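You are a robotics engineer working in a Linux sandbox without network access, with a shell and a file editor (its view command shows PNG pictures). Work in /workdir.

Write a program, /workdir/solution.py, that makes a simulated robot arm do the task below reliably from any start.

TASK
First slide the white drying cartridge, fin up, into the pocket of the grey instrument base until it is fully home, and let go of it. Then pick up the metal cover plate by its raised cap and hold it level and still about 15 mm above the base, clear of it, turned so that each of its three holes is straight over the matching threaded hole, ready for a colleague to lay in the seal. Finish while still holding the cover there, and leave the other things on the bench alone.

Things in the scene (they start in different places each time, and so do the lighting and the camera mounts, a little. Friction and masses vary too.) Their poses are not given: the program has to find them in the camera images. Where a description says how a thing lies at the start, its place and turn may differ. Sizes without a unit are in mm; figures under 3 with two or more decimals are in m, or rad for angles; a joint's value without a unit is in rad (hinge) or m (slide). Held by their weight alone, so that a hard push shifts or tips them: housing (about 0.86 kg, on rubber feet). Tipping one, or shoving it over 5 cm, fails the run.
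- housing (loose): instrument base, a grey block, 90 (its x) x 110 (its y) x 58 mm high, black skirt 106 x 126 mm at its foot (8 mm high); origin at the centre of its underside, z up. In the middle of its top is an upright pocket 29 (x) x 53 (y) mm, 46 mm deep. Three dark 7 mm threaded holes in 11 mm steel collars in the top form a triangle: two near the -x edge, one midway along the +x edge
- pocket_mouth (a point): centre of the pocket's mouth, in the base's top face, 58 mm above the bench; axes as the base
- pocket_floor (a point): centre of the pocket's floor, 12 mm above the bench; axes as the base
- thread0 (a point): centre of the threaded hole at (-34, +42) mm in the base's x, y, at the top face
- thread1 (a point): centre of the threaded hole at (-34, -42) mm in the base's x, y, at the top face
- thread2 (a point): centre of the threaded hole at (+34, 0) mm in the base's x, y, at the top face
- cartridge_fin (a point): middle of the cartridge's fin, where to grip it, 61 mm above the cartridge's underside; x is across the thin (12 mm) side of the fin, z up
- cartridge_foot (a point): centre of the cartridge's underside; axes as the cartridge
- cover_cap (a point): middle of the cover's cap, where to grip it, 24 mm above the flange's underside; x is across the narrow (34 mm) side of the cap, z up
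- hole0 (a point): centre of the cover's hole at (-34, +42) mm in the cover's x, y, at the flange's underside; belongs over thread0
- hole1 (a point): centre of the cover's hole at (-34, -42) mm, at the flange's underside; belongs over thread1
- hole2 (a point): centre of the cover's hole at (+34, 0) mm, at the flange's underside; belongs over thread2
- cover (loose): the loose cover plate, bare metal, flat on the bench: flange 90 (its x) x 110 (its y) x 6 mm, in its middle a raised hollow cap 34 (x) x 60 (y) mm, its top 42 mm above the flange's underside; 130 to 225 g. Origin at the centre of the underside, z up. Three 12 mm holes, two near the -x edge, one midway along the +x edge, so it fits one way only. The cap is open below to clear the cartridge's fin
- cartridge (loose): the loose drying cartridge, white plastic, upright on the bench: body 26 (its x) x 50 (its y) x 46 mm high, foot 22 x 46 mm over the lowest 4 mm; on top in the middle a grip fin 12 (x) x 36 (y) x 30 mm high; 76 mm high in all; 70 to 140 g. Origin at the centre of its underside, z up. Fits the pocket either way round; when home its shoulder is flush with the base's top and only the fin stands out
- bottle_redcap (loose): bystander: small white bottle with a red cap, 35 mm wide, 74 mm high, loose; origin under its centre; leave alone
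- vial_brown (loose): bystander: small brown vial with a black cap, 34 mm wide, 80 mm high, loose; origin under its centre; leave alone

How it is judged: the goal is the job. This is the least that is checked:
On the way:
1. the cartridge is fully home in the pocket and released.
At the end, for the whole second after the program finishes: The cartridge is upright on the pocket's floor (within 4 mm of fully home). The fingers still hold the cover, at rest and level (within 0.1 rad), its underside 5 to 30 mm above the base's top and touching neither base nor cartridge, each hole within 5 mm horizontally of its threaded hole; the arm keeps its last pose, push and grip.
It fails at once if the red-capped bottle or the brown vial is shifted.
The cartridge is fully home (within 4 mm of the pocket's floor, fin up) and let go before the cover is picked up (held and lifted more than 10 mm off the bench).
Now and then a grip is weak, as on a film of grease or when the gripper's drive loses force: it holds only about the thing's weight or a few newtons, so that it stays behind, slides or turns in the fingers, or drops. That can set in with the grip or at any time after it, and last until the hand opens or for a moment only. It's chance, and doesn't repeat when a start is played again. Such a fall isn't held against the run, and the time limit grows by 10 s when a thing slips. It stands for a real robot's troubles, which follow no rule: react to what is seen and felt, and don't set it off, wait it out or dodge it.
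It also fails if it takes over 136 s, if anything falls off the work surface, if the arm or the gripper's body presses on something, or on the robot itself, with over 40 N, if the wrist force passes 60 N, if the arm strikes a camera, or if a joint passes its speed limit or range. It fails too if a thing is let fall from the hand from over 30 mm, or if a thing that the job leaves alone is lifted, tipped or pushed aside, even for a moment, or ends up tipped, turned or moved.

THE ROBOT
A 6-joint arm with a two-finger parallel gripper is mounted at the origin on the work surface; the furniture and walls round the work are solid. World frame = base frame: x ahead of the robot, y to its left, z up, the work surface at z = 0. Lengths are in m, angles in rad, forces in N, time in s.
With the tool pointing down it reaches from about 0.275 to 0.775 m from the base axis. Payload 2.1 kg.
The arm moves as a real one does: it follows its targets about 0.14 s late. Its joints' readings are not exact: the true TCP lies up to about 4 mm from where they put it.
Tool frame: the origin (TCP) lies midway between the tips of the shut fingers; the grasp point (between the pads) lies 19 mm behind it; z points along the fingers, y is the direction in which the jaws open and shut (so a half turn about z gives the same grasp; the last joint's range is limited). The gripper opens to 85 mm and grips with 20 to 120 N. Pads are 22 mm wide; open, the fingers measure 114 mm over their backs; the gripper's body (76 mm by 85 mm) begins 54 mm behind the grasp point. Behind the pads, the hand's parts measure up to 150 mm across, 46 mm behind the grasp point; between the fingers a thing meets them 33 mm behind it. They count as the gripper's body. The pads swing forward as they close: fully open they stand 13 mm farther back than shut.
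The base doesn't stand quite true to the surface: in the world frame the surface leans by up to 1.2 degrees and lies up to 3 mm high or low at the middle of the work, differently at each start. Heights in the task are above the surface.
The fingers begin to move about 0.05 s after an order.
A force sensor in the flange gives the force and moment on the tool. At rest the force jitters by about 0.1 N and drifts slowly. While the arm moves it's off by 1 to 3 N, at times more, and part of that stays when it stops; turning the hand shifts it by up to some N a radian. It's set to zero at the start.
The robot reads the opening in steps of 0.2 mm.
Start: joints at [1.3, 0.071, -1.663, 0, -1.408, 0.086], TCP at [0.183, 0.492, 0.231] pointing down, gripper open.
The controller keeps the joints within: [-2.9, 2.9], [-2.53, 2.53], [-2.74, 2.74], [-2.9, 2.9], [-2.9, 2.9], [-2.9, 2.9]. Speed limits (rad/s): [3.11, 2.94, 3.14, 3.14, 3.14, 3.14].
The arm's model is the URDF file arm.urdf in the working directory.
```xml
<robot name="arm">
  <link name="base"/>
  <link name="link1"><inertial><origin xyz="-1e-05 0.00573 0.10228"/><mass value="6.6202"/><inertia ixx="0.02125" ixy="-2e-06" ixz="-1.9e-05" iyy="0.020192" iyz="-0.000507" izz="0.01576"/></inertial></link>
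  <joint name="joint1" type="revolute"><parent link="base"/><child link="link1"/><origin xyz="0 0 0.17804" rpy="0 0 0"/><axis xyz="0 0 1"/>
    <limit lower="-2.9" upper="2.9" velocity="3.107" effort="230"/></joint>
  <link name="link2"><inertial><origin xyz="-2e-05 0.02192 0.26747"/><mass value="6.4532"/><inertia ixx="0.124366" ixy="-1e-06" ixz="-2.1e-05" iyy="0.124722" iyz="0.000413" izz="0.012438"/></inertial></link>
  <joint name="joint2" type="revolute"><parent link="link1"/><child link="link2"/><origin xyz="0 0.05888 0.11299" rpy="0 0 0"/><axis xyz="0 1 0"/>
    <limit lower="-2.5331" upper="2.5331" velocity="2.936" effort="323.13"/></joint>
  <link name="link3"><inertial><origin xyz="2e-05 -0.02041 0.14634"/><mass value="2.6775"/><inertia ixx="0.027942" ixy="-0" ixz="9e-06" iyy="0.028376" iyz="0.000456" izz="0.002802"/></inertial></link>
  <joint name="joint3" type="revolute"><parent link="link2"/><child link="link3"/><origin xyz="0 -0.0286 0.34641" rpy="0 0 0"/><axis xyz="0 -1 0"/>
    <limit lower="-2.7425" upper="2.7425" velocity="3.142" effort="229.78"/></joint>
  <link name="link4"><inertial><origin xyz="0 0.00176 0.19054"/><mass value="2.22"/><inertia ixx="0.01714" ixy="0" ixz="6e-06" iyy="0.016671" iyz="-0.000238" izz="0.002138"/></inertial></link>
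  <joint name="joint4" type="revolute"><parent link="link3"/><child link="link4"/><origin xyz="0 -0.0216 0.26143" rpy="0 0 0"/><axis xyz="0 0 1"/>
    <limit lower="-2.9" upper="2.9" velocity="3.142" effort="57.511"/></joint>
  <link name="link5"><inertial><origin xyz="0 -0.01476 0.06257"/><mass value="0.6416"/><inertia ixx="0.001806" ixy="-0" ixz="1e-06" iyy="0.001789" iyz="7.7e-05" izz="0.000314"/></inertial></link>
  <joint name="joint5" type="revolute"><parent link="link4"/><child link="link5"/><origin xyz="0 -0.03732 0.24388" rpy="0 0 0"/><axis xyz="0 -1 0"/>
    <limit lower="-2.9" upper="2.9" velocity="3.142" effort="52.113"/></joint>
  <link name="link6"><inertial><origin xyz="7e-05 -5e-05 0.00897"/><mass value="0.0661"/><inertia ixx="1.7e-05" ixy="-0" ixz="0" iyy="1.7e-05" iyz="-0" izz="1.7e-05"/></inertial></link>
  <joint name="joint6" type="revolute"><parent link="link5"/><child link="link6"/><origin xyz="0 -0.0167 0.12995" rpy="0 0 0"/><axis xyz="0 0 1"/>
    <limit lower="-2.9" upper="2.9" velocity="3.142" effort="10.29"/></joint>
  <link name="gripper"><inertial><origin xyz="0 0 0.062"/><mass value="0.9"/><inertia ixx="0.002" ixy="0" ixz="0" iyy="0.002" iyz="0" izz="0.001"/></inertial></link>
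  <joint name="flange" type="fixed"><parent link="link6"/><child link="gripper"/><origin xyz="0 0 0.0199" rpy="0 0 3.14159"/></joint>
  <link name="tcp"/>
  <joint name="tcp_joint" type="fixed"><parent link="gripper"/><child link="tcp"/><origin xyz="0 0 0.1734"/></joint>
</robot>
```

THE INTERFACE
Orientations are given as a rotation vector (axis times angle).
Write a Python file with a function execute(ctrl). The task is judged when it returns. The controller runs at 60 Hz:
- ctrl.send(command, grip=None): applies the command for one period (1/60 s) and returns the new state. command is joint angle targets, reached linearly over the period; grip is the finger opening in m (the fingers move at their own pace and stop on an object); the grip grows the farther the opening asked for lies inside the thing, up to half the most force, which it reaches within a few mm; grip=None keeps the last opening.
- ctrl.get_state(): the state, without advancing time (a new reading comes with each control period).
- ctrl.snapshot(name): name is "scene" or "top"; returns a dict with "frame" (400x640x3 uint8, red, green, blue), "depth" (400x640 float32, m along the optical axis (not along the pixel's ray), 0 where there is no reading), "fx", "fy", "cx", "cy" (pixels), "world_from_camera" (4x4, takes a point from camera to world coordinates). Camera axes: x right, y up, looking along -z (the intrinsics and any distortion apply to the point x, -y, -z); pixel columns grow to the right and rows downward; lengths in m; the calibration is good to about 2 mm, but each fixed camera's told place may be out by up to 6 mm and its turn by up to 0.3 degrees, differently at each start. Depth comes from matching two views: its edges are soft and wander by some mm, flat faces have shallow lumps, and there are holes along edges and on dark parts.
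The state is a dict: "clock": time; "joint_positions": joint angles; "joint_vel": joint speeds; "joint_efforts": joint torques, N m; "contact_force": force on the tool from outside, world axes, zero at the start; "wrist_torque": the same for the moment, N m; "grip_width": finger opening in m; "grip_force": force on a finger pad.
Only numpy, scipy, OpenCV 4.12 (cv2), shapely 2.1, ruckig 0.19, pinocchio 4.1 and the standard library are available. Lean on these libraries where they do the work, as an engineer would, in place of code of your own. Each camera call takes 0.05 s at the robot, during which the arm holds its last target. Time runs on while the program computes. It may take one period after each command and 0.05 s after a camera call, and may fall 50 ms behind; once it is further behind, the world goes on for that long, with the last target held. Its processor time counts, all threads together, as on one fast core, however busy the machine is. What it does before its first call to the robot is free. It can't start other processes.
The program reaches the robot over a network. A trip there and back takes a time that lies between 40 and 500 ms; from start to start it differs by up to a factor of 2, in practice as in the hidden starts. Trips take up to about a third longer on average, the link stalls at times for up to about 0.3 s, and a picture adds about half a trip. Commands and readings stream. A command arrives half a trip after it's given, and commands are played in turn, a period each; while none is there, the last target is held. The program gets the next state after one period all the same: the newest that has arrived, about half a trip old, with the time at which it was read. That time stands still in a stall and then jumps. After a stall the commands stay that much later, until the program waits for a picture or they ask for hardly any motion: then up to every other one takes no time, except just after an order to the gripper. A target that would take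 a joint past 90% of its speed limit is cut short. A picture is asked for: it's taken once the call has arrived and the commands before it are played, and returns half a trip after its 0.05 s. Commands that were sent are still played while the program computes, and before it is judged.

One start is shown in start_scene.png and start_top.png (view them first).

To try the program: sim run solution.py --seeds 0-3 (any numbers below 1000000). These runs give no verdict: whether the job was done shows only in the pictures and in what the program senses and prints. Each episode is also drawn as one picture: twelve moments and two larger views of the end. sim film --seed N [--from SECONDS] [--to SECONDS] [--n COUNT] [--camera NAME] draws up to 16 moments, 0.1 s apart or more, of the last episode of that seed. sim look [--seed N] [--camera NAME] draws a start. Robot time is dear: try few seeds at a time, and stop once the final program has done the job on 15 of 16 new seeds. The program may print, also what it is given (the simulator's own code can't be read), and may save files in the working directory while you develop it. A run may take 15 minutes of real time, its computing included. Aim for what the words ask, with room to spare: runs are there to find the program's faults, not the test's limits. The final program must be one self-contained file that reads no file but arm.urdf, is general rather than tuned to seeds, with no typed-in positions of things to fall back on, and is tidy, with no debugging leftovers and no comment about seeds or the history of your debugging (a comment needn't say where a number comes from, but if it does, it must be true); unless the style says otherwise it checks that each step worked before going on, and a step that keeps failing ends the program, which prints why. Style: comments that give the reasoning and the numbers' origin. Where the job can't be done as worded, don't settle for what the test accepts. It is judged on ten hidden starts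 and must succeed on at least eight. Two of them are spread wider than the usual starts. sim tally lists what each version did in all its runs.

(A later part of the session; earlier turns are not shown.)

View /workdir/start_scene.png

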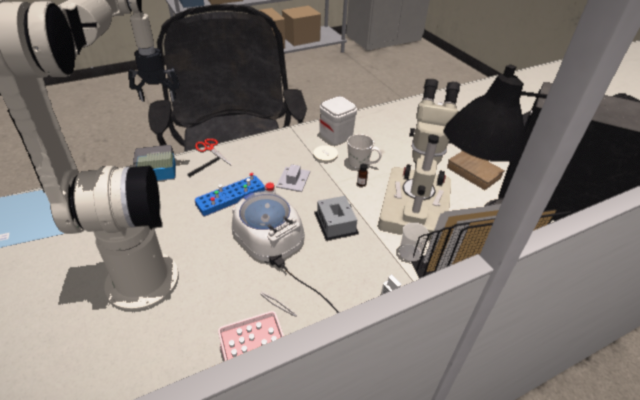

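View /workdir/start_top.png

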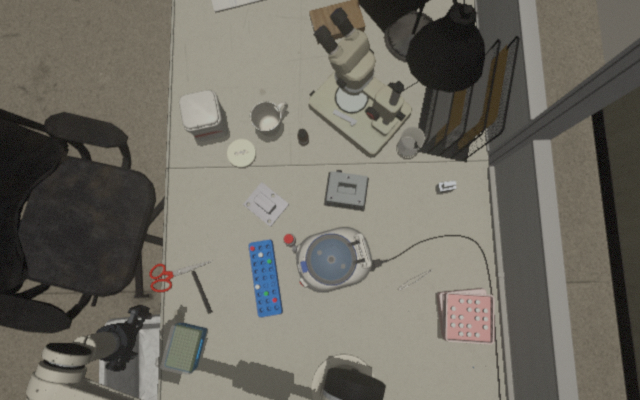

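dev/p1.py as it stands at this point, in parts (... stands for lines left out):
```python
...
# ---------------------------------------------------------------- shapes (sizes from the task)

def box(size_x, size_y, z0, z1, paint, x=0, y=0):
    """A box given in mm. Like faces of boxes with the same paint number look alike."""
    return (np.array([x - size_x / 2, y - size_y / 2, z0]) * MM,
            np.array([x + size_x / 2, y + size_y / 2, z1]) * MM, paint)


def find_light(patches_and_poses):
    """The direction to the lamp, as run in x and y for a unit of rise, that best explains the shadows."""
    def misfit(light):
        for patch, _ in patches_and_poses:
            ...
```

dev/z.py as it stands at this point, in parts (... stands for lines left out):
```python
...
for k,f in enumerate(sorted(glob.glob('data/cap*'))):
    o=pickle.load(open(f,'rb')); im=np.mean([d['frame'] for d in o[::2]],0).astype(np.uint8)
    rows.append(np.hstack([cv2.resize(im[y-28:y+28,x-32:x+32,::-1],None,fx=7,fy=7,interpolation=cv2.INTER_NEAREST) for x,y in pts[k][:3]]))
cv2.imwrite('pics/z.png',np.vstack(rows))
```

```bash
cd /workdir; cat > solution.py <<'E'
"""Seat the drying cartridge in the instrument base, then hold the cover just above the base.

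The pocket leaves 1.5 mm of play each way, while cameras and arm together can be 10 mm out. So:
  * the parts are found on the bench by drawing their known shapes and matching that to the pictures;
  * a held part is measured against the base in one and the same picture, where those errors cancel;
  * the cartridge goes in by touch, and its narrower foot feels for the walls if it lands on the rim.
If a part slips, it is put down (if still held), found again however it lies, and taken anew.

Poses are 4x4 matrices in the bench frame: the world frame, leant so that the surface is z = 0.
The hand's frame has its origin at the TCP, x along the jaws' travel and z up the fingers, so a
part gripped from above has the same axes as the hand.
"""
from collections import deque
from dataclasses import dataclass
from itertools import product

import cv2
import numpy as np
import pinocchio as pin
import ruckig
from numpy.linalg import inv, norm
from scipy import ndimage

cv2.setNumThreads(1)        # all threads' time counts, so more would gain nothing

MM, DEG = 1e-3, np.pi / 180


class Failure(Exception):
    """The job cannot go on; the message says why."""


class Setback(Exception):
    """A step went wrong in a way that a new grip may cure."""


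# ------------------------------------------------------------------------------------ poses

def pose(xyz=(0, 0, 0), rotvec=(0, 0, 0)):
    T = np.eye(4)
    T[:3, :3] = pin.exp3(np.array(rotvec, float))
    T[:3, 3] = xyz
    return T


def up(dz):
    return pose((0, 0, dz))


def turn(yaw):
    return pose(rotvec=(0, 0, yaw))


def apply(T, points):
    return np.asarray(points) @ T[:3, :3].T + T[:3, 3]


def tilt_of(T):
    return np.arccos(np.clip(T[2, 2], -1, 1))


def angle_between(A, B):
    return norm(pin.log3(A[:3, :3].T @ B[:3, :3]))


def at_least(T, height):
    return up(max(height - T[2, 3], 0)) @ T


BOTH_WAYS = (turn(0), turn(np.pi))


# ------------------------------------------------------------------------------------ shapes

HOLES = np.array([(-34, 42, 0), (-34, -42, 0), (34, 0, 0)]) * MM
BASE_TOP, POCKET_FLOOR, FOOT_HEIGHT = 58 * MM, 12 * MM, 4 * MM
FOOT_PLAY = 3.5 * MM        # each way: a 22 x 46 mm foot in a 29 x 53 mm pocket
HOLD_GAP = 15 * MM
LABELS = 20                 # kinds of surface on one shape: 3 paints x 6 faces, and 2 for its holes


def box(size_x, size_y, z0, z1, paint=0, x=0, y=0):
    """A box given in mm. Like faces of boxes with the same paint number look alike."""
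    return (np.array([x - size_x / 2, y - size_y / 2, z0]) * MM,
            np.array([x + size_x / 2, y + size_y / 2, z1]) * MM, paint)


@dataclass(frozen=True, eq=False)
class Shape:
    name: str
    boxes: tuple
    hole_z: float = -1.0    # height of the face that HOLES lie in
    rings: tuple = ()       # radii of the circles that mark a blind hole, largest first
    bore: float = 0.0       # radius of a hole that goes right through

    def corners(self):
        return np.array([c for lo, hi, _ in self.boxes for c in product(*zip(lo, hi))])

    def points(self):
        """Points at most 10 mm apart throughout the shape."""
        grids = (np.meshgrid(*(np.linspace(a, b, int((b - a) / (10 * MM)) + 2) for a, b in zip(lo, hi)))
                 for lo, hi, _ in self.boxes)
        return np.vstack([np.stack(grid, -1).reshape(-1, 3) for grid in grids])

    def trace(self, T, origins, rays):
        """Distance (inf for a miss) and kind of surface where rays meet the shape at pose T.

        One of origins and rays is 3 x n, the other 3 x 1.
        """
        R = T[:3, :3].T.astype(np.float32)
        origins, rays = R @ (origins - T[:3, 3:]).astype(np.float32), R @ rays.astype(np.float32)
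        slowness = 1 / np.where(rays == 0, np.float32(1e-9), rays)
        origins, rays = np.broadcast_arrays(origins, rays)
        distance, label = np.full(rays.shape[1], np.inf, np.float32), np.zeros(rays.shape[1], int)

        def from_hole(which, t):
            xy = origins[:2, which] + rays[:2, which] * t[which]
            return np.sqrt(((xy[:, None] - HOLES.T[:2, :, None].astype(np.float32)) ** 2).sum(0).min(0))

        for lo, hi, paint in self.boxes:
            a, b = ((side[:, None].astype(np.float32) - origins) * slowness for side in (lo, hi))
            entries = np.minimum(a, b)
            entry, leave = entries.max(0), np.maximum(a, b).min(0)
            hit = np.flatnonzero((entry < leave) & (leave > 0) & (entry < distance))
            axis = entries[:, hit].argmax(0)
            face = 6 * paint + 2 * axis + (rays[axis, hit] < 0)
            if np.isclose(hi[2], self.hole_z):
                radius = from_hole(hit, entry)
                for k, ring in enumerate(self.rings):
                    face[(axis == 2) & (radius < ring)] = LABELS - 2 + k
                if self.bore:
                    face[radius < self.bore] = LABELS - 2
                    solid = np.maximum(radius, from_hole(hit, leave)) > self.bore
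                    hit, face = hit[solid], face[solid]
            distance[hit], label[hit] = entry[hit], face
        return distance, label

    def heights(self, T, xy):
        """Height of the shape's top over each of the points xy; -inf beside it."""
        above = np.r_[xy.reshape(-1, 2).T, np.ones((1, xy.size // 2))]
        return 1 - self.trace(T, above, np.array([[0], [0], [-1]]))[0].reshape(xy.shape[:-1])


# Sizes as given in the task. The base is its skirt, the pocket's floor and four walls.
BASE = Shape("base", (box(106, 126, 0, 8), box(29, 53, 8, 12, 1),
                      box(30.5, 110, 8, 58, 2, x=29.75), box(30.5, 110, 8, 58, 2, x=-29.75),
                      box(30, 28.5, 8, 58, 2, y=40.75), box(30, 28.5, 8, 58, 2, y=-40.75)),
             hole_z=BASE_TOP, rings=(5.5 * MM, 3.5 * MM))
COVER = Shape("cover", (box(90, 110, 0, 6), box(34, 60, 6, 42, 1)), hole_z=6 * MM, bore=6 * MM)
CARTRIDGE = Shape("cartridge", (box(22, 46, 0, 4), box(26, 50, 4, 46), box(12, 36, 46, 76, 1)))
# Rough outline of the wrist in the hand's frame; its bend is 323 mm behind the TCP (URDF).
WRIST = Shape("wrist", (box(90, 90, 175, 260), box(140, 140, 260, 390)))


def hand_shape(opening):
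    """Fingers, linkage and body, from the task's sizes and, for the linkage, from pictures."""
    w = opening / MM
    return Shape("hand", (box(15, 24, 0, 40, x=w / 2 + 6), box(15, 24, 0, 40, x=-w / 2 - 6),
                          box(w + 60, 40, 36, 55), box(116 + 0.4 * w, 40, 55, 90), box(85, 76, 73, 175)))


@dataclass(frozen=True)
class Grip:
    hand: np.ndarray        # the hand's pose in the part's frame
    width: float            # of the part between the pads


# The fingertips stay 9 to 10 mm above the shoulder or flange, twice the arm's height error,
# and the pads still cover over 20 mm of the fin or cap.
TOP_GRIP = {CARTRIDGE: Grip(up(55 * MM), 12 * MM), COVER: Grip(up(16 * MM), 34 * MM)}
JAW_SPARE = 26 * MM         # opening beyond the part's width: 13 mm a side covers cameras and arm


# ------------------------------------------------------------------------------------ cameras

WORK_MIDDLE = np.array([0.525, 0.0])    # halfway along the arm's reach, straight ahead


def bench_frame(plane):
    """World from bench, for a surface given as (slope in x, slope in y, height at WORK_MIDDLE)."""
    slope_x, slope_y, height = plane
    return pose((*WORK_MIDDLE, height), (slope_y, -slope_x, 0)) @ pose((*-WORK_MIDDLE, 0))


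class View:
    """The mean of some pictures from one camera, and that camera's pose T."""

    def __init__(self, shots, T=None):
        shot = shots[0]
        self.colour = np.mean([s["frame"] for s in shots], axis=0, dtype=np.float32)
        depths = np.array([s["depth"] for s in shots])
        self.depth = depths.sum(0) / np.maximum((depths > 0).sum(0), 1)
        self.focal = np.array([shot["fx"], -shot["fy"]])
        self.centre = np.array([shot["cx"], shot["cy"]])
        self.T = np.array(shot["world_from_camera"] if T is None else T)

    def rays(self, pixels):
        """Directions in the camera's frame, of unit depth."""
        xy = (pixels - self.centre) / self.focal
        return np.concatenate([xy, -np.ones_like(xy[..., :1])], -1)

    def project(self, points):
        p = apply(inv(self.T), points)
        return p[..., :2] / -p[..., 2:] * self.focal + self.centre

    def cloud(self):
        v, u = np.nonzero(self.depth)
        return apply(self.T, self.rays(np.c_[u, v]) * self.depth[v, u, None])

    def surface(self):
        """The work surface's plane, fitted within ever narrower bands to shed what stands on it."""
        p = self.cloud()[::3]
        p = p[(np.abs(p[:, :2] - WORK_MIDDLE) < (0.2, 0.4)).all(1)]
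        A = np.c_[p[:, :2] - WORK_MIDDLE, np.ones(len(p))]
        plane = np.zeros(3)
        for band in (25 * MM, 12 * MM, 8 * MM, 6 * MM, 6 * MM):
            near = np.abs(p[:, 2] - A @ plane) < band
            plane = np.linalg.lstsq(A[near], p[near, 2], rcond=None)[0]
        return plane

    def looks_white(self, point):
        """Tells the cartridge's fin from the bottles' red and black caps, which stand as high."""
        u, v = np.clip(np.rint(self.project(point)).astype(int), 1, np.array(self.depth.shape[::-1]) - 2)
        colour = self.colour[v - 1:v + 2, u - 1:u + 2].mean((0, 1))
        return colour.min() > 0.5 * colour.max() and colour.mean() > 0.45 * np.median(self.colour)


# Height maps lie on a grid as fine as the top camera's pixels that covers the reach ahead of the robot.
CELL = 3 * MM
GRID = np.stack(np.meshgrid(np.arange(0.05, 0.9, CELL), np.arange(-0.65, 0.65, CELL), indexing="ij"), -1)
MAP_SIZE = GRID.shape[:2]
IN_REACH = np.abs(norm(GRID, axis=-1) - 0.525) < 0.25


def cells_of(points):
    cells = np.rint((points[:, :2] - GRID[0, 0]) / CELL).astype(int)
    return tuple(np.clip(cells, 0, np.array(MAP_SIZE) - 1).T)


def height_map(view):
    """Heights seen from above, gaps filled from their neighbours, and which cells were really seen."""
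    p = view.cloud()
    p = p[((p[:, :2] > GRID[0, 0]) & (p[:, :2] < GRID[-1, -1])).all(1)]
    height = np.full(MAP_SIZE, -np.inf, np.float32)
    np.maximum.at(height, cells_of(p), np.maximum(p[:, 2], -10 * MM))
    nearest = ndimage.distance_transform_edt(np.isinf(height), return_distances=False, return_indices=True)
    return height[tuple(nearest)], np.isfinite(height)


def spread(heights, cells):
    return ndimage.maximum_filter(heights, 2 * cells + 1)


def template_grid(shape):
    n = int(norm(shape.corners(), axis=1).max() / CELL) + 4
    return np.stack(np.meshgrid(*[np.arange(-n, n + 1) * CELL] * 2, indexing="ij"), -1)


def correlate(image, kernel):
    return cv2.filter2D(image.astype(np.float32), -1, kernel.astype(np.float32))


def standing_places(shape, height, seen):
    """Poses, likeliest first, where the heights look like the shape standing with bare bench round it."""
    height = np.minimum(height, 0.12)       # all that is well above the parts is equally wrong
    xy = template_grid(shape)
    yaws = np.arange(0, 180, 10) * DEG
    misfits = []
    for yaw in yaws:
        template = np.maximum(shape.heights(turn(yaw), xy), 0)
        mask = spread(template > 0, 3)
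        template = mask * cv2.GaussianBlur(template, (0, 0), 1.3)
        bare = correlate(seen, template ** 2)
        error = correlate(seen * height ** 2, mask) - 2 * correlate(seen * height, template) + bare
        # 0 is a perfect match and 1 is bare bench; the parts themselves score about 0.05.
        enough = IN_REACH & (bare > 0.4 * (template ** 2).sum())
        misfits.append(np.where(enough, error / np.maximum(bare, 1e-9), np.inf))
    misfit, yaw = np.min(misfits, axis=0), yaws[np.argmin(misfits, axis=0)]
    while misfit.min() < 0.25:
        cell = np.unravel_index(misfit.argmin(), MAP_SIZE)
        yield pose((*GRID[cell], 0), (0, 0, yaw[cell]))
        misfit[norm(GRID - GRID[cell], axis=-1) < 30 * MM] = np.inf


def fallen_places(shape, height, expected, max_tilt):
    """A few unlike poses of the shape, tilted at will, that explain what rises above the expected heights."""
    rise = cv2.medianBlur(np.where(IN_REACH & (height < 0.2), height - spread(expected, 2), 0).astype(np.float32), 3)
    blobs, count = ndimage.label(rise > 10 * MM)
    volumes = ndimage.sum(rise, blobs, range(1, count + 1)) * CELL ** 2
    if not count or volumes.max() < 8e-6:       # an eighth of the cartridge's volume
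        raise Failure(f"the {shape.name} is nowhere in sight and reach")
    i, j = np.rint(ndimage.center_of_mass(blobs == volumes.argmax() + 1)).astype(int)
    xy = template_grid(shape)
    n = len(xy) // 2 + 10
    window = np.s_[max(i - n, 0):i + n + 1, max(j - n, 0):j + n + 1]
    height = height[window]
    unexplained = (height - expected[window]).astype(np.float32) ** 2 * (spread(rise, 3)[window] > 10 * MM)
    middle = up(-shape.corners()[:, 2].max() / 2)

    def slide(image, template):
        return cv2.matchTemplate(image, template.astype(np.float32), cv2.TM_CCORR)

    scored = []
    for tilt in np.arange(0, max_tilt + DEG, 15 * DEG):
        for side in np.linspace(0, 2 * np.pi, max(round(24 * np.sin(tilt)), 1), endpoint=False):
            for spin in np.arange(0, 180, 15) * DEG:
                T = turn(side) @ pose(rotvec=(0, tilt, 0)) @ turn(spin) @ middle
                top = shape.heights(T, xy)
                mask = np.isfinite(top)
                top[~mask] = 0
                # The squared error that the shape removes, at each place and the best height for it.
                lift = (slide(height, mask) - top.sum()) / mask.sum()
                gain = (slide(unexplained - height ** 2, mask) + 2 * slide(height, top) - (top ** 2).sum()
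                        + mask.sum() * lift ** 2)
                at = np.unravel_index(gain.argmax(), gain.shape)
                scored.append((gain[at], pose((*(GRID[window][at] - xy[0, 0]), lift[at])) @ T))
    places = []
    for _, T in sorted(scored, key=lambda s: -s[0]):
        if len(places) < 5 and all(angle_between(T, P @ way) > 40 * DEG for P in places for way in BOTH_WAYS):
            places.append(T)
    return places


# ------------------------------------------------------------------------------------ fitting shapes to pictures

TILE = 8                                # pixels
COLOUR_BLUR, DEPTH_BLUR = 0.5, 1.6      # pixels: how soft edges are in the cameras' pictures
COLOUR_NOISE, DEPTH_NOISE = 5.0, 5 * MM     # errors beyond these count linearly, not squared
DEPTH_WEIGHT = 0.5                      # depth edges wander, so colour has the last word
SHADED = 64                             # added to a surface's label in shadow
# Eight samples a pixel, no two in one row or column, so that an edge's place shows to 1/8 pixel.
SUBPIXELS = np.array([((i + 0.5) / 8 - 0.5, (i * 3 % 8 + 0.5) / 8 - 0.5) for i in range(8)])
# Freedoms of a part in its own frame: 0 to 2 shift along x, y, z; 3 to 5 turn about them.
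ON_BENCH, FREE = (0, 1, 5), (0, 1, 2, 3, 4, 5)
# Extra blur for each step of a fit: blurred pictures catch from afar, sharp ones place exactly.
ROUGH, FINE = (2, 2, 2, 1.2, 1.2, 0.7), (0.7, 0.7, 0, 0, 0, 0)


class Patch:
    """The piece of a view round one part, to be compared with a drawing of that part.

    Colours and lighting are unknown, so each face gets the colour that suits it best in each
    tile. Only outlines then carry information. Up to two other parts are drawn as a backdrop.
    """

    def __init__(self, view, shape, T, others=(), hand=None, light=None, margin=6):
        self.view, self.shape, self.others, self.light = view, shape, others, light
        pixels = view.project(apply(T, shape.corners()))
        limit = np.array(view.depth.shape[::-1])
        self.w, self.h = size = np.ceil((np.ptp(pixels, axis=0) + 2 * margin) / TILE).astype(int) * TILE
        u, v = np.clip(np.rint((pixels.min(0) + pixels.max(0) - size) / 2).astype(int), 0, limit - size)
        self.window = np.s_[v:v + self.h, u:u + self.w]
        grid = np.stack(np.meshgrid(np.arange(u, u + self.w), np.arange(v, v + self.h)), -1)
        self.eye = view.T[:3, 3:].astype(np.float32)
        self.rays = (view.T[:3, :3] @ view.rays(grid[:, :, None] + SUBPIXELS).reshape(-1, 3).T).astype(np.float32)
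        self.pixel_of_ray = np.arange(self.h * self.w).repeat(len(SUBPIXELS))
        self.backdrop = -self.eye[2] / self.rays[2], np.zeros(self.rays.shape[1], int)      # the bench
        for k, other in enumerate(others):
            self.backdrop = self.cast(*other, first_label=1 + LABELS * (k + 1))

        # Pixels count for nothing where the hand, or anything else well in front, is in the way.
        drawn = self.per_pixel(self.cast(shape, T)[0])
        measured = view.depth[self.window]
        in_front = (measured > 0) & (measured < cv2.erode(drawn.min(2), np.ones((9, 9))) - 40 * MM)
        self.usable = ~ndimage.binary_dilation(in_front, iterations=3)
        if hand:
            self.usable &= (self.per_pixel(hand[0].trace(hand[1], self.eye, self.rays)[0]) > drawn).all(2)
        self.depth_usable = ndimage.binary_erosion(self.usable, iterations=2, border_value=1) & (measured > 0)
        self.depth = measured[self.depth_usable]

    def per_pixel(self, values):
        return values.reshape(self.h, self.w, -1)

    def tiles(self, image):
        return image.reshape(self.h // TILE, TILE, self.w // TILE, TILE, -1).swapaxes(1, 2).reshape(
            self.h * self.w // TILE ** 2, TILE ** 2, -1)

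    def cast(self, shape, T, first_label=1):
        """Depth and surface label of every ray, with the shape drawn over the backdrop."""
        depth, label = shape.trace(T, self.eye, self.rays)
        front = depth < self.backdrop[0]
        return np.where(front, depth, self.backdrop[0]), np.where(front, first_label + label, self.backdrop[1])

    def draw(self, T, blur=0.0, labels=None):
        """Each surface's share of each pixel, and the depths, both blurred like the camera's."""
        depth, label = self.cast(self.shape, T)
        if self.light is not None:
            # Shadows matter on level faces only: upright ones are dim anyway.
            level = np.flatnonzero((label == 0) | ((label - 1) % LABELS % 6 == 5))
            spots = self.eye + self.rays[:, level] * (depth[level] - np.float32(0.1 * MM))
            to_lamp = np.r_[self.light, 1][:, None]
            hits = [shape.trace(P, spots, to_lamp)[0] for shape, P in [(self.shape, T), *self.others]]
            label[level[np.isfinite(hits).any(0)]] += SHADED
        if labels is None:
            labels = np.flatnonzero(np.bincount(label))
        column = np.zeros(2 * SHADED, int)
        column[labels] = np.arange(len(labels))
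        counts = np.bincount(self.pixel_of_ray * len(labels) + column[label], minlength=self.h * self.w * len(labels))
        shares = self.per_pixel(counts).astype(np.float32) / len(SUBPIXELS)
        shares = cv2.GaussianBlur(shares, (0, 0), np.hypot(COLOUR_BLUR, blur))
        depth = cv2.GaussianBlur(self.per_pixel(depth).mean(2), (0, 0), DEPTH_BLUR)
        return self.tiles(shares), depth[self.depth_usable], labels

    def compare(self, T, blur=0.0, nudges=()):
        """The misfit at pose T or, given pairs of poses nudged to either side, the Gauss-Newton system."""
        colour = self.view.colour[self.window]
        colour = self.tiles(cv2.GaussianBlur(colour, (0, 0), blur) if blur else colour)
        weight = usable = self.tiles(self.usable).astype(np.float32)
        shares, depth, labels = self.draw(T, blur)
        identity = np.eye(len(labels), dtype=np.float32)

        def best_colours(image):
            """One colour for each surface, plus a restrained change of it in each tile."""
            weighted = (shares * weight).swapaxes(1, 2)
            gram, moment = weighted @ shares, weighted @ image
            overall = np.linalg.solve(gram.sum(0) + 1e-3 * identity, moment.sum(0))
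            return overall + np.linalg.solve(gram + 0.3 * identity, moment - gram @ overall)

        for _ in range(3):
            colours = best_colours(colour)
            error = (colour - shares @ colours) / COLOUR_NOISE
            size = np.sqrt(1 + (error ** 2).sum(2, keepdims=True))
            weight = usable / size
        gap = self.depth - depth
        gap = (gap - (np.median(gap) if len(gap) else 0)) / DEPTH_NOISE      # less the depth's local lump
        gap_size = np.sqrt(1 + gap ** 2)
        if not nudges:
            return (usable * (size - 1)).sum() + DEPTH_WEIGHT * (gap_size - 1).sum()

        def stacked(colour_part, depth_part):
            return np.r_[(colour_part * np.sqrt(weight)).ravel(), depth_part * np.sqrt(DEPTH_WEIGHT / gap_size)]

        J = []
        for pair in nudges:
            (shares1, depth1, _), (shares0, depth0, _) = (self.draw(P, blur, labels) for P in pair)
            change = (shares1 - shares0) @ colours / (2 * COLOUR_NOISE)
            deeper = (depth1 - depth0) / (2 * DEPTH_NOISE)
            # What new colours or a new lump could explain just as well says nothing about the pose.
            J.append(stacked(change - shares @ best_colours(change), deeper - deeper.sum() / max(len(deeper), 1)))
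        J = np.array(J)
        return J @ J.T, J @ stacked(error, gap)

    def depth_gap(self, T):
        """How much farther off the part is than drawn, measured against its surroundings."""
        label = self.per_pixel(self.cast(self.shape, T)[1])[self.depth_usable]
        on_part = ((label > 0) & (label <= LABELS)).all(1)
        if on_part.sum() < 10:
            raise Setback(f"the {self.shape.name} is hidden from the camera")
        gap = self.depth - self.draw(T)[1]
        return np.median(gap[on_part]) - np.median(gap[~on_part])


def fit(patches, T, freedoms, blurs):
    """The part's pose near T that best explains the patches."""
    corners = patches[0].shape.corners()
    middle = up(corners[:, 2].max() / 2)
    # One unit of any freedom moves the outline by about 1 mm, a third of a pixel.
    units = np.diag([MM] * 3 + [2 * MM / np.ptp(corners, axis=0).max()] * 3)[list(freedoms)]

    def moved(twist):
        return T @ middle @ pose(twist[:3], twist[3:]) @ inv(middle)

    for blur in blurs:
        systems = [p.compare(T, blur, [(moved(u), moved(-u)) for u in units]) for p in patches]
        H, g = (sum(terms) for terms in zip(*systems))
        step = 1.5 * np.linalg.solve(H + 0.5 * np.eye(len(units)), g)    # reweighted steps fall short
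        T = moved(np.clip(step, -3, 3) @ units)
    return T


def misfit(patches, T):
    return sum(p.compare(T) for p in patches)


def right_way_round(patches, T):
    """Base and cover look the same after a half turn but for their holes."""
    return min((T @ way for way in BOTH_WAYS), key=lambda P: misfit(patches, P))


def find_light(view, parts):
    """The direction to the lamp, as run in x and y for a unit of rise, that best explains the shadows."""
    patches = [(Patch(view, shape, T, margin=10), T) for shape, T in parts.items()]

    def shadow_misfit(light):
        for patch, _ in patches:
            patch.light = light
        return sum(patch.compare(T) for patch, T in patches)

    around = np.array([(np.cos(a), np.sin(a)) for a in np.arange(0, 360, 45) * DEG])
    light = min([np.zeros(2), *(0.4 * around), *(0.9 * around)], key=shadow_misfit)
    for step in (0.3, 0.2, 0.1, 0.05):
        light = min([light, *(light + step * around[::2])], key=shadow_misfit)
    return light


# ------------------------------------------------------------------------------------ the arm

PERIOD = 1 / 60
TCP_IN_HAND = pose(rotvec=np.pi * np.array([1, 1, 0]) / np.sqrt(2))     # swaps x and y, turns z down
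JOINT_RANGE = np.array([2.9, 2.53, 2.74, 2.9, 2.9, 2.9]) - 0.05
JOINT_SPEED = np.array([0.7, 0.7, 0.7, 1.2, 1.2, 1.5])      # under half the limits
LINE_SPEED = 0.12
FLANGE_TO_FOOT = 0.23       # flange to TCP is 173 mm (URDF); the cartridge's foot is 55 mm beyond
FIRM = 35.0                 # N on a pad; a sound grip gives about 60


class Arm:
    def __init__(self, ctrl):
        self.ctrl = ctrl
        self.model = pin.buildModelFromUrdf("arm.urdf")
        self.data = self.model.createData()
        self.tcp = self.model.getFrameId("tcp")
        self.bench = np.eye(4)
        self.state = ctrl.get_state()
        self.q = self.q_start = np.array(self.state["joint_positions"])
        self.wrenches = deque(maxlen=4)

    def fk(self, q):
        pin.framesForwardKinematics(self.model, self.data, q)
        return inv(self.bench) @ self.data.oMf[self.tcp].homogeneous @ inv(TCP_IN_HAND)

    def ik(self, T, q=None):
        """Joint angles for a hand pose, near q or else in the start's posture; None if there are none."""
        goal = pin.SE3(self.bench @ T @ TCP_IN_HAND)
        if q is None:
            q = np.r_[np.arctan2(T[1, 3], T[0, 3]), self.q_start[1:]]
            q[5] += pin.log3(self.fk(q)[:3, :3].T @ T[:3, :3]) @ (0, 0, -1)
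        for _ in range(50):
            J = pin.computeFrameJacobian(self.model, self.data, q, self.tcp)
            error = pin.log(pin.updateFramePlacement(self.model, self.data, self.tcp).actInv(goal)).vector
            if norm(error) < 1e-6:
                q = (q + np.pi) % (2 * np.pi) - np.pi
                # The elbow and wrist must stay bent as at the start, well away from being straight.
                return q if (np.abs(q) < JOINT_RANGE).all() and q[2] < -0.3 and q[4] < -0.25 else None
            step = np.linalg.solve(J.T @ J + 1e-6 * np.eye(6), J.T @ error)
            q = q + step / max(1, np.abs(step).max() / 0.3)
        return None

    @property
    def target(self):
        return self.fk(self.q)

    @property
    def hand(self):
        return self.fk(self.state["joint_positions"])

    def send(self, q, opening=None):
        if q is None:
            raise Failure("a pose on the way is out of the arm's reach")
        self.q = q
        self.state = self.ctrl.send(q, opening)
        self.wrenches.append(np.r_[self.state["contact_force"], self.state["wrist_torque"]])

    def wait_until(self, done, what):
        """Hold still until done() has been true for four periods. Link and lag take 1.2 s at worst."""
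        streak = 0
        for _ in range(round(4 / PERIOD)):
            self.send(self.q)
            streak = streak + 1 if done() else 0
            if streak == 4:
                return
        raise Failure(f"waited in vain for {what}")

    def settle(self):
        self.wait_until(lambda: np.abs(self.state["joint_positions"] - self.q).max() < 0.003
                        and np.abs(self.state["joint_vel"]).max() < 0.006, "the arm to reach its target")

    @staticmethod
    def progress(duration_at_speed):
        """Smooth fractions from 0 to 1, one a period, for a move that would take this long at full speed."""
        length = max(duration_at_speed, 1e-4)
        request, trajectory = ruckig.InputParameter(1), ruckig.Trajectory(1)
        request.current_position, request.target_position = [0], [length]
        # Full speed comes within 0.5 s, which keeps a held part's acceleration near a tenth of g.
        request.max_velocity, request.max_acceleration, request.max_jerk = [1], [3], [18]
        ruckig.Ruckig(1).calculate(request, trajectory)
        times = np.arange(PERIOD, trajectory.duration + PERIOD, PERIOD)
        return [trajectory.at_time(min(t, trajectory.duration))[0][0] / length for t in times]

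    def swing(self, q):
        q0 = self.q
        for s in self.progress((np.abs(q - q0) / JOINT_SPEED).max()):
            self.send(q0 + s * (q - q0))

    def line(self, T):
        T0 = self.target
        shift, rotation = T[:3, 3] - T0[:3, 3], pin.log3(T0[:3, :3].T @ T[:3, :3])
        for s in self.progress(max(norm(shift) / LINE_SPEED, norm(rotation) / 0.4)):
            self.send(self.ik(pose(s * shift) @ T0 @ pose(rotvec=s * rotation), self.q))

    def creep(self, T, lead, sideways=False):
        """Shift the hand towards T until something is felt; the hand's pose there, or None if nothing is.

        Readings come up to 0.8 s after a command, too late for a force threshold alone. But the
        servos yield like a spring (11 N/mm, measured pressing down), so a target that never runs
        more than `lead` ahead of the latest reading caps the force, whatever the link does.
        """
        self.settle()
        T0, rest = self.target, np.mean(self.wrenches, axis=0)
        length = norm(T[:3, 3] - T0[:3, 3])
        direction = (T[:3, 3] - T0[:3, 3]) / max(length, 1e-9)
        sent = reached = 0.0

        def touching():
            change = np.mean(self.wrenches, axis=0) - rest
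            # The force reading wanders by some N in motion. The moment is far quieter, so it
            # can feel a wall well before the base (8 N of weight) would slide.
            return norm(change[3:5]) / FLANGE_TO_FOOT > 1.5 if sideways else norm(change[:3]) > 5

        def track():
            nonlocal reached
            reached = max(reached, (self.hand[:3, 3] - T0[:3, 3]) @ direction)
            return reached

        for _ in range(round((4 + 2 * length / lead) / PERIOD)):
            if touching():
                self.send(self.ik(pose(track() * direction) @ T0, self.q))
                for _ in range(round(0.6 / PERIOD)):        # the commands under way still push on
                    self.send(self.q)
                    track()
                return pose(reached * direction) @ T0
            if track() > length - 0.3 * MM:
                return None
            sent = min(length, reached + lead, sent + 2 * lead * PERIOD)
            self.send(self.ik(pose(sent * direction) @ T0, self.q))
        return None

    def open(self, opening):
        self.send(self.q, opening)
        self.wait_until(lambda: abs(self.state["grip_width"] - opening) < 2 * MM, "the fingers to open")

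    def close(self):
        self.send(self.q, 0.0)
        widths = deque(maxlen=10)

        def stopped():
            widths.append(self.state["grip_width"])
            return (self.state["grip_force"] > 2 or widths[-1] < 2 * MM) and np.ptp(widths) < 0.5 * MM

        self.wait_until(stopped, "the fingers to close")


# ------------------------------------------------------------------------------------ the job

ATTEMPTS = 4
# Undersides' heights for carrying and for measuring over the base. They clear the base's top and the
# seated fin (88 mm) by about as much as a part can slide down in the fingers without dropping.
HOVER = {CARTRIDGE: 80 * MM, COVER: 110 * MM}


class Job:
    def __init__(self, ctrl):
        self.ctrl, self.arm = ctrl, Arm(ctrl)
        self.cameras = {}       # corrected camera poses
        self.parts = {}         # where each part that is not in the hand lies
        self.spots = {}         # where each part lay at the start: known to be clear of other things
        self.light = None
        self.clutter = None     # height map of all that is not one of the parts
        self.held = None        # the part in the hand ...
        self.grip = None        # ... and how it is held
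        self.refuge = None      # ... and where it could be put down

    def say(self, text):
        print(f"{self.arm.state['clock']:5.1f} s  {text}")

    # ---- seeing

    def look(self, camera, count=1):
        return View([self.ctrl.snapshot(camera) for _ in range(count)], self.cameras.get(camera))

    def patch(self, view, shape, T, **options):
        others = [(other, P) for other, P in self.parts.items()
                  if other is not shape and norm(P[:2, 3] - T[:2, 3]) < 0.15]
        return Patch(view, shape, T, others, light=self.light, **options)

    def survey(self):
        """Find the surface and the three parts, and bring the two cameras into agreement."""
        top, scene = self.look("top", 2), self.look("scene")
        planes = [view.surface() for view in (top, scene)]
        for view, plane in zip((top, scene), planes):
            view.T = inv(bench_frame(plane)) @ view.T
        # The surface is known to lie within 3 mm of z = 0, which is better than the cameras know it.
        self.arm.bench = bench_frame(np.mean(planes, axis=0) * (1, 1, 1 / 3))

        height, seen = height_map(top)
        rough = {}
        for shape in (BASE, COVER, CARTRIDGE):
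            places = (T for T in standing_places(shape, height, seen)
                      if shape is not CARTRIDGE or top.looks_white(apply(T, (0, 0, 76 * MM))))
            T = next(places, None)
            if T is None:
                raise Failure(f"the {shape.name} is not to be seen on the bench")
            rough[shape] = fit([Patch(top, shape, T)], T, ON_BENCH, ROUGH[3:])
        self.light = find_light(top, rough)
        for shape, T in rough.items():
            patches = [Patch(top, shape, T, light=self.light)]
            T = right_way_round(patches, fit(patches, T, ON_BENCH, FINE))
            self.parts[shape] = fit(patches, T, ON_BENCH, FINE[-2:])

        # The cameras err independently, so the base most likely lies midway between their two answers.
        base = self.parts[BASE]
        for blurs in (ROUGH + ROUGH, FINE):
            base = fit([Patch(scene, BASE, base, light=self.light)], base, ON_BENCH, blurs)
        half = pose((base[:3, 3] - self.parts[BASE][:3, 3]) / 2)
        if norm(half[:3, 3]) > 15 * MM or angle_between(base, self.parts[BASE]) > 3 * DEG:
            raise Failure("the two cameras disagree about the base")
        self.cameras = {"top": half @ top.T, "scene": inv(half) @ scene.T}
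        self.parts = {shape: half @ T for shape, T in self.parts.items()}
        self.spots = dict(self.parts)

        top.T = self.cameras["top"]
        self.clutter = self.heights_from(top)
        for shape, T in self.parts.items():
            self.clutter[spread(np.isfinite(shape.heights(T, GRID)), 4)] = 0
        self.say("found " + ", ".join(
            f"{shape.name} at {T[0, 3] / MM:.0f}, {T[1, 3] / MM:.0f} mm, {np.arctan2(T[1, 0], T[0, 0]) / DEG:.0f} deg"
            for shape, T in self.parts.items()))

    def heights_from(self, top):
        """A height map without the depth's noise on bare bench and without the parked arm."""
        height = cv2.medianBlur(height_map(top)[0], 3)
        parked = self.arm.fk(self.arm.q_start)[:2, 3]
        along = np.clip(GRID @ parked / (parked @ parked), 0, 1)
        height[(height < 8 * MM) | (norm(GRID - along[..., None] * parked, axis=-1) < 0.16)] = 0
        return height

    def obstacles(self, but=None):
        return np.max([self.clutter] + [s.heights(T, GRID) for s, T in self.parts.items() if s is not but], axis=0)

    def find_again(self, shape):
        """Find a part that was dropped or put down, in whatever pose."""
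        self.parts.pop(shape, None)
        self.travel(self.arm.fk(self.arm.q_start), room=0.1)     # the lost part may lie anywhere below
        self.arm.settle()
        views = top, scene = self.look("top", 2), self.look("scene")
        if shape is CARTRIDGE:
            cover = self.parts[COVER]       # the cartridge may have fallen against it
            self.parts[COVER] = fit([self.patch(top, COVER, cover)], cover, ON_BENCH, FINE)
            if self.cartridge_is_home(scene):
                return
        # The cover is too flat to come to rest on its edge.
        places = fallen_places(shape, self.heights_from(top), self.obstacles(), (45 if shape is COVER else 90) * DEG)
        patches = [self.patch(view, shape, places[0], margin=10) for view in views]
        T = min((fit(patches[:1], P, FREE, ROUGH[2:]) for P in places), key=lambda P: misfit(patches, P))
        patches = [self.patch(view, shape, T) for view in views]
        T = right_way_round(patches, fit(patches, T, FREE, ROUGH[3:] + FINE))
        if tilt_of(T) < 6 * DEG:        # then it stands level, and on the bench if it is that low
            height = T[2, 3] if T[2, 3] > 5 * MM else 0
            T = fit(patches, pose((*T[:2, 3], height), (0, 0, np.arctan2(T[1, 0], T[0, 0]))), ON_BENCH, FINE)
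        if abs(patches[0].depth_gap(T)) > 10 * MM:
            raise Failure(f"cannot make out how the {shape.name} lies")
        self.parts[shape] = T
        self.say(f"{shape.name} found again at {np.rint(T[:3, 3] / MM)} mm, tilted {tilt_of(T) / DEG:.0f} deg")

    def check_base(self, view, others, hand):
        """Follow the base if it has been nudged by more than the fit's own scatter."""
        old = self.parts[BASE]
        new = fit([Patch(view, BASE, old, others, hand, self.light)], old, ON_BENCH, ROUGH[3:] + FINE[2:])
        if norm(new[:3, 3] - old[:3, 3]) > 1.5 * MM or angle_between(new, old) > 1.2 * DEG:
            self.say(f"the base has moved by {norm(new[:3, 3] - old[:3, 3]) / MM:.1f} mm")
            self.parts[BASE] = new

    def cartridge_is_home(self, view):
        hand = hand_shape(self.arm.state["grip_width"]), self.arm.hand
        self.check_base(view, [(CARTRIDGE, self.parts[BASE] @ up(POCKET_FLOOR))], hand)
        home = self.parts[BASE] @ up(POCKET_FLOOR)
        patch = self.patch(view, CARTRIDGE, home, hand=hand)
        T = fit([patch], home, (0, 1), ROUGH[3:] + FINE)
        # From this slanting view a cartridge that stands proud seems shifted by about as much,
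        # so 1.5 mm of play and 1.5 mm of scatter are all that is allowed.
        if np.abs((inv(home) @ T)[:2, 3]).max() > 3 * MM or abs(patch.depth_gap(T)) > 10 * MM:
            return False
        self.parts[CARTRIDGE] = home
        return True

    def measure_held(self):
        """Measure the held part against the base, and correct the grip to what is seen.

        The correction takes up the camera's and the arm's errors along with the true offset in
        the hand. The pads fix the part's yaw and roll; it can only slide and pitch between them.
        """
        self.arm.settle()
        self.check_held()
        view, shape, hand = self.look("scene"), self.held, self.arm.hand
        expected = T = hand @ inv(self.grip.hand)

        def patch_at(P, **options):
            return self.patch(view, shape, P, hand=(hand_shape(self.grip.width), P @ self.grip.hand), **options)

        patch = patch_at(T, margin=10)
        shifts = product((-6 * MM, 0, 6 * MM), (-6 * MM, 0, 6 * MM), (0, -12 * MM))
        start = min((T @ pose(shift) for shift in shifts), key=lambda P: patch.compare(P, 1.2))
        seen = fit([patch], start, (0, 1, 3) if shape is COVER else (0, 1), ROUGH)
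        # Colour fixes the line of sight only. Along it, the height that the arm has lifted the part to
        # is surer than the depth (good to about 2 mm), unless the depth shows that the part has slid.
        sight = seen[:3, 3] - view.T[:3, 3]
        sight /= norm(sight)
        T = pose(sight * (expected[2, 3] - seen[2, 3]) / sight[2]) @ seen
        for _ in range(2):
            patch = patch_at(T)
            T = fit([patch], T, (0, 1), FINE)
            gap = patch.depth_gap(T)
            if abs(gap) < 6 * MM:
                break
            T = pose(sight * gap) @ T
        else:
            raise Setback(f"the {shape.name} is not where the hand should hold it")

        pitched = fit([patch], T, (0, 1, 3), FINE)
        # The wide cover shows its pitch to a fraction of a degree, the cartridge only to some degrees.
        if shape is COVER or angle_between(pitched, T) > 8 * DEG:
            T = pitched
        if shape is COVER and patch.compare(T @ BOTH_WAYS[1]) < patch.compare(T) - 50:
            self.say("the cover is the other way round")
            T = T @ BOTH_WAYS[1]
        self.check_base(view, [(shape, T)], (hand_shape(self.grip.width), T @ self.grip.hand))
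        self.grip = Grip(inv(T) @ hand, self.grip.width)
        self.say(f"{shape.name} seen {np.round((T - expected)[:3, 3] / MM, 1)} mm from where expected, "
                 f"tilted {tilt_of(T) / DEG:.1f} deg")
        # Slid by 12 mm, half of the pads' hold is gone.
        if self.grip.hand[2, 3] > TOP_GRIP[shape].hand[2, 3] + 12 * MM:
            raise Setback(f"the {shape.name} has slid down in the fingers")
        if tilt_of(self.grip.hand) > (8 if shape is CARTRIDGE else 15) * DEG:
            raise Setback(f"the {shape.name} has turned in the fingers")
        return T

    # ---- moving

    @staticmethod
    def clearance(points, poses, heights):
        everywhere = np.vstack([apply(T, points) for T in poses])
        return (everywhere[:, 2] - heights[cells_of(everywhere)]).min()

    def travel(self, goal, room=15 * MM):
        """Go up, across and down to a hand pose, no higher than needed to pass `room` above everything."""
        arm = self.arm
        points = hand_shape(self.grip.width if self.held else 85 * MM).points()
        if self.held:
            points = np.r_[points, apply(inv(self.grip.hand), self.held.points())]
        heights = spread(self.obstacles(), 3)       # 9 mm to the sides for the cameras' error
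        for height in np.arange(max(min(arm.target[2, 3], goal[2, 3]), 0), 0.4, 10 * MM):
            start, end = at_least(arm.target, height), at_least(goal, height)
            q0, q1 = arm.ik(start, arm.q), arm.ik(end)
            if q0 is not None and q1 is not None and self.clearance(
                    points, [arm.fk(q) for q in np.linspace(q0, q1, 30)], heights) > room:
                arm.line(start)
                arm.swing(q1)
                if self.held:       # do not come down on a part that has dropped on the way
                    arm.settle()
                    self.check_held()
                arm.line(goal)
                return
        raise Failure("there is no free way to the next pose")

    def handiest(self, options):
        """Of (result, hand poses to visit in turn), the reachable one with the least joint travel."""
        best, least = None, np.inf
        for result, poses in options:
            path = [self.arm.q] + [self.arm.ik(T) for T in poses]
            if all(q is not None for q in path):
                effort = (np.abs(np.diff(path, axis=0)) / JOINT_SPEED).sum()
                if effort < least:
                    best, least = result, effort
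        return best

    # ---- gripping

    def still_held(self):
        return abs(self.arm.state["grip_width"] - self.grip.width) < 4 * MM

    def check_held(self, firmly=False):
        if not self.still_held():
            raise Setback(f"the {self.held.name} is not between the fingers")
        if firmly and self.arm.state["grip_force"] < FIRM:
            raise Setback(f"the grip on the {self.held.name} is weak")

    def pick(self, shape, grip):
        """Grip a part and lift it clear of where it lay."""
        arm, T = self.arm, self.parts[shape]
        hand, opening = T @ grip.hand, grip.width + JAW_SPARE
        arm.send(arm.q, opening)
        self.travel(hand @ up(50 * MM))
        arm.line(hand @ up(8 * MM))
        touched = arm.creep(hand, lead=3 * MM)
        if touched is not None:     # the fingertips have met something: the pads need room to swing forward
            arm.line(touched @ up(4 * MM))
            arm.settle()
        arm.close()
        self.held, self.grip, self.refuge = shape, Grip(inv(T) @ arm.target, grip.width), self.spots[shape]
        if self.still_held() and arm.state["grip_force"] < FIRM:
            self.say("the grip is weak; gripping anew")
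            arm.open(opening)
            arm.close()
        del self.parts[shape]
        self.check_held()
        arm.line(up(40 * MM) @ arm.target)
        arm.settle()
        self.check_held(firmly=shape is COVER or tilt_of(T) < 45 * DEG)
        self.say(f"holding the {shape.name}")

    def let_go(self):
        """Open the hand and draw it back along the fingers."""
        self.arm.open(self.grip.width + JAW_SPARE)
        self.held = None
        self.arm.line(self.arm.target @ up(50 * MM))

    def put_down(self, spot):
        """Stand the held part on a spot by touch, allowing for its having slid down in the fingers."""
        hand = spot @ self.grip.hand
        above = up(20 * MM) @ hand
        if norm((self.arm.target - hand)[:2, 3]) > 5 * MM or angle_between(self.arm.target, hand) > 5 * DEG:
            self.travel(above)
        elif self.arm.target[2, 3] > above[2, 3]:
            self.arm.line(above)
        self.arm.creep(up(-4 * MM) @ hand, lead=3 * MM)
        self.let_go()

    def recover(self, shape):
        """Get back to an empty hand and a known pose of the part."""
        if self.held:
            try:
                self.check_held()
                self.put_down(self.handiest((self.refuge @ way, [self.refuge @ way @ self.grip.hand])
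                                            for way in BOTH_WAYS))
            except Setback:
                # It has dropped out or lies askew against the fingers; opening frees it either way.
                self.let_go()
        self.find_again(shape)

    def take_from_above(self, shape, goals):
        """Pick a part by its fin or cap and bring it to the handiest of the goal poses, which is returned."""
        T, top_grip = self.parts[shape], TOP_GRIP[shape]
        grips = [Grip(top_grip.hand @ way, top_grip.width) for way in BOTH_WAYS]
        choice = self.handiest(((grip, goal), [T @ grip.hand, goal @ grip.hand]) for grip in grips for goal in goals)
        if choice is None:
            raise Failure(f"the {shape.name} is out of reach")
        grip, goal = choice
        self.pick(shape, grip)
        self.travel(goal @ self.grip.hand)
        return goal

    def stand_up(self):
        """Stand a toppled cartridge on its foot: grip it with the hand slanting, and set it down slanting back."""
        T = self.parts[CARTRIDGE]
        heights = spread(self.obstacles(but=CARTRIDGE), 2)
        # The jaws close along whichever of its x and y lies level: (axis, height of the TCP on it, width).
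        holds = [(1, 28, 50), (1, 60, 36)] if abs(T[2, 0]) > abs(T[2, 1]) else [(0, 28, 26), (0, 60, 12)]
        for (axis, z, width), slant in product(holds, (45, 55, 35, 65, 75)):
            points = np.r_[hand_shape(width * MM + JAW_SPARE).points(), WRIST.points()]

            def free(hand):
                return self.clearance(points, [hand, hand @ up(50 * MM)], heights) > 2 * MM

            options = []
            for side, way in product((1, -1), BOTH_WAYS):
                hand = up(z * MM) @ turn(axis * np.pi / 2) @ pose(rotvec=(side * slant * DEG, 0, 0)) @ way
                if tilt_of(T @ hand) > 60 * DEG or not free(T @ hand):
                    continue
                spots = (self.spots[CARTRIDGE] @ turn(a) for a in np.arange(0, 360, 30) * DEG)
                options += [((Grip(hand, width * MM), spot), [T @ hand, spot @ hand, up(0.1) @ spot @ hand])
                            for spot in spots if free(spot @ hand)]
            choice = self.handiest(options)
            if choice:
                grip, spot = choice
                self.pick(CARTRIDGE, grip)
                self.refuge = spot
                self.put_down(spot)
                return
        raise Failure("the cartridge lies where the hand has no room to stand it up")

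    # ---- the two steps

    def insert(self, way):
        """Lower the held cartridge to the pocket's floor."""
        arm = self.arm

        def hand_for(height, offset=(0, 0)):
            return self.parts[BASE] @ way @ pose((*offset, height)) @ self.grip.hand

        def learn(hand, axis, value):
            """A touch shows one coordinate of the cartridge in the base exactly."""
            part = inv(self.parts[BASE] @ way) @ hand @ inv(self.grip.hand)
            self.grip = Grip(pose(np.eye(3)[axis] * (part[axis, 3] - value)) @ self.grip.hand, self.grip.width)

        def foot_height(hand):
            return (hand @ inv(self.grip.hand))[2, 3]

        def centre_by_touch():
            """With the foot halfway into the mouth, feel for one wall each in x and y."""
            height = BASE_TOP - FOOT_HEIGHT / 2
            for axis in (0, 1):
                arm.line(hand_for(height))
                wall = arm.creep(hand_for(height, np.eye(2)[axis] * (2 * FOOT_PLAY + MM)), 1.5 * MM, sideways=True)
                if wall is None:
                    return False
                learn(wall, axis, FOOT_PLAY)
            arm.line(hand_for(height))
            return True

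        # Should the picture mislead by more than the foot's play, these places are tried in turn.
        offsets = deque(np.array([(0, 4), (0, -4), (4, 0), (-4, 0)]) * MM)
        arm.line(hand_for(BASE_TOP + 8 * MM))
        for _ in range(6):
            here = inv(self.parts[BASE] @ way) @ arm.target @ inv(self.grip.hand)
            touched = arm.creep(hand_for(BASE_TOP - 10 * MM, here[:2, 3]), lead=2.5 * MM)
            self.check_held()
            if touched is None:
                break
            above_rim = foot_height(touched) - BASE_TOP
            self.say(f"touched with the foot {above_rim / MM:.1f} mm above the rim")
            for axis in (0, 1):
                learn(touched, axis, 0)
            if above_rim < -FOOT_HEIGHT / 2:        # the foot is in, and the body's edge rests on the rim
                learn(touched, 2, BASE_TOP - FOOT_HEIGHT)
                if centre_by_touch():
                    continue
                arm.line(hand_for(BASE_TOP - FOOT_HEIGHT / 2))
                self.grip = Grip(up(-FOOT_HEIGHT) @ self.grip.hand, self.grip.width)     # it was the foot after all
            else:
                learn(touched, 2, BASE_TOP)
            arm.line(hand_for(BASE_TOP + 10 * MM))
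            self.measure_held()     # the height is now exact, and the picture's meaning hangs on it
            if abs(above_rim) < 1.5 * MM:
                offsets.rotate(-1)
                arm.line(hand_for(BASE_TOP + 4 * MM, offsets[-1]))
            else:
                arm.line(hand_for(BASE_TOP + 4 * MM))
        else:
            arm.line(hand_for(HOVER[CARTRIDGE]))
            raise Setback("the cartridge will not enter the pocket")

        # Between rim and floor there is nothing to land on, so the pace can be quicker.
        for height, lead in ((POCKET_FLOOR + 9 * MM, 5 * MM), (POCKET_FLOOR - 5 * MM, 2.5 * MM)):
            touched = arm.creep(up(height - foot_height(arm.target)) @ arm.target, lead)
            if touched is not None:
                break
        self.check_held()
        short = foot_height(arm.target) - POCKET_FLOOR
        self.say(f"stopped with the foot {short / MM:.1f} mm above the pocket's floor")
        if short > 10 * MM:
            arm.line(up(HOVER[CARTRIDGE] - foot_height(arm.target)) @ arm.target)
            raise Setback("the cartridge jams in the pocket")

    def seat_cartridge(self):
        if tilt_of(self.parts[CARTRIDGE]) > 55 * DEG:
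            self.stand_up()
            self.find_again(CARTRIDGE)
        T, base = self.parts[CARTRIDGE], self.parts[BASE]
        if norm((T - base @ up(POCKET_FLOOR))[:3, 3]) < 4 * MM:       # it has dropped home by itself
            return
        goal = self.take_from_above(CARTRIDGE, [base @ way @ up(HOVER[CARTRIDGE]) for way in BOTH_WAYS])
        self.measure_held()
        self.insert(min(BOTH_WAYS, key=lambda way: angle_between(base @ way, goal)))
        self.let_go()
        self.arm.line(up(30 * MM) @ self.arm.target)        # out of the scene camera's line of sight
        self.arm.settle()
        if not self.cartridge_is_home(self.look("scene")):
            raise Setback("the cartridge is not seen to be home")
        self.say("the cartridge is home and let go")

    def hold_cover(self):
        def hand_for(height):
            return self.parts[BASE] @ up(height) @ self.grip.hand

        self.take_from_above(COVER, [self.parts[BASE] @ up(HOVER[COVER])])
        self.measure_held()
        if angle_between(self.arm.target, hand_for(0)) > 90 * DEG:
            self.travel(hand_for(HOVER[COVER]))
            self.measure_held()
        self.arm.line(hand_for(96 * MM))        # 8 mm above the fin, which has yet to enter the cap
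        self.refuge = self.parts[BASE] @ up(BASE_TOP)
        for _ in range(3):
            if self.arm.creep(hand_for(BASE_TOP + HOLD_GAP), lead=3.5 * MM) is not None:
                self.arm.line(hand_for(HOVER[COVER]))
                self.refuge = self.spots[COVER]
                raise Setback("the cover touches something on its way down")
            T = self.measure_held()
            self.check_held(firmly=True)
            seen = inv(self.parts[BASE]) @ T
            miss = norm((apply(seen, HOLES) - HOLES)[:, :2], axis=1).max()
            gap = seen[2, 3] - BASE_TOP
            if miss < 1.5 * MM and abs(gap - HOLD_GAP) < 3 * MM and tilt_of(seen) < 1.5 * DEG:
                self.say(f"holding the cover {gap / MM:.0f} mm above the base, holes within {miss / MM:.1f} mm")
                return
            self.arm.line(hand_for(max(seen[2, 3], BASE_TOP + HOLD_GAP) + MM))
        raise Setback("the cover will not stay over the threaded holes")

    def run(self):
        self.survey()
        for shape, step in ((CARTRIDGE, self.seat_cartridge), (COVER, self.hold_cover)):
            for attempt in range(1, ATTEMPTS + 1):
                try:
                    if attempt > 1:
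                        self.recover(shape)
                    step()
                    break
                except Setback as setback:
                    self.say(f"attempt {attempt}: {setback}")
            else:
                raise Failure(f"{ATTEMPTS} attempts with the {shape.name} have failed")


def execute(ctrl):
    job = Job(ctrl)
    try:
        job.run()
    except Failure as failure:
        job.say(f"stopped: {failure}")
E
cat > dev/t4.py <<'E'
import sys,glob,pickle,time; sys.path.insert(0,'.')
from solution import *
import solution as S
class C:
    def __init__(s,o): s.o={n:[d for d in o if d['name']==n] for n in('top','scene')}; s.i=0
    def get_state(s): return dict(clock=0,joint_positions=np.array([1.3,0.071,-1.663,0,-1.408,0.086]),grip_width=.085)
    def snapshot(s,n): s.i+=1; return s.o[n][s.i%2]
if __name__=='__main__':
  for f in sorted(glob.glob('data/cap*')):
    j=Job(C(pickle.load(open(f,'rb')))); t=time.process_time(); j.survey(); 
    print('   ',round(time.process_time()-t,1),j.light.round(2),[[None if (q:=j.arm.ik(T@w@up(.05))) is None else round(float(q[5]),1) for w in BOTH_WAYS] for T in j.parts.values()])
  cv2.imwrite('pics/z.png',cv2.resize(cv2.applyColorMap(np.clip(j.obstacles()/.2*255,0,255).astype(np.uint8),cv2.COLORMAP_TURBO)[::-1,::-1],None,fx=3,fy=3))
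E
OMP_NUM_THREADS=1 python dev/t4.py
```

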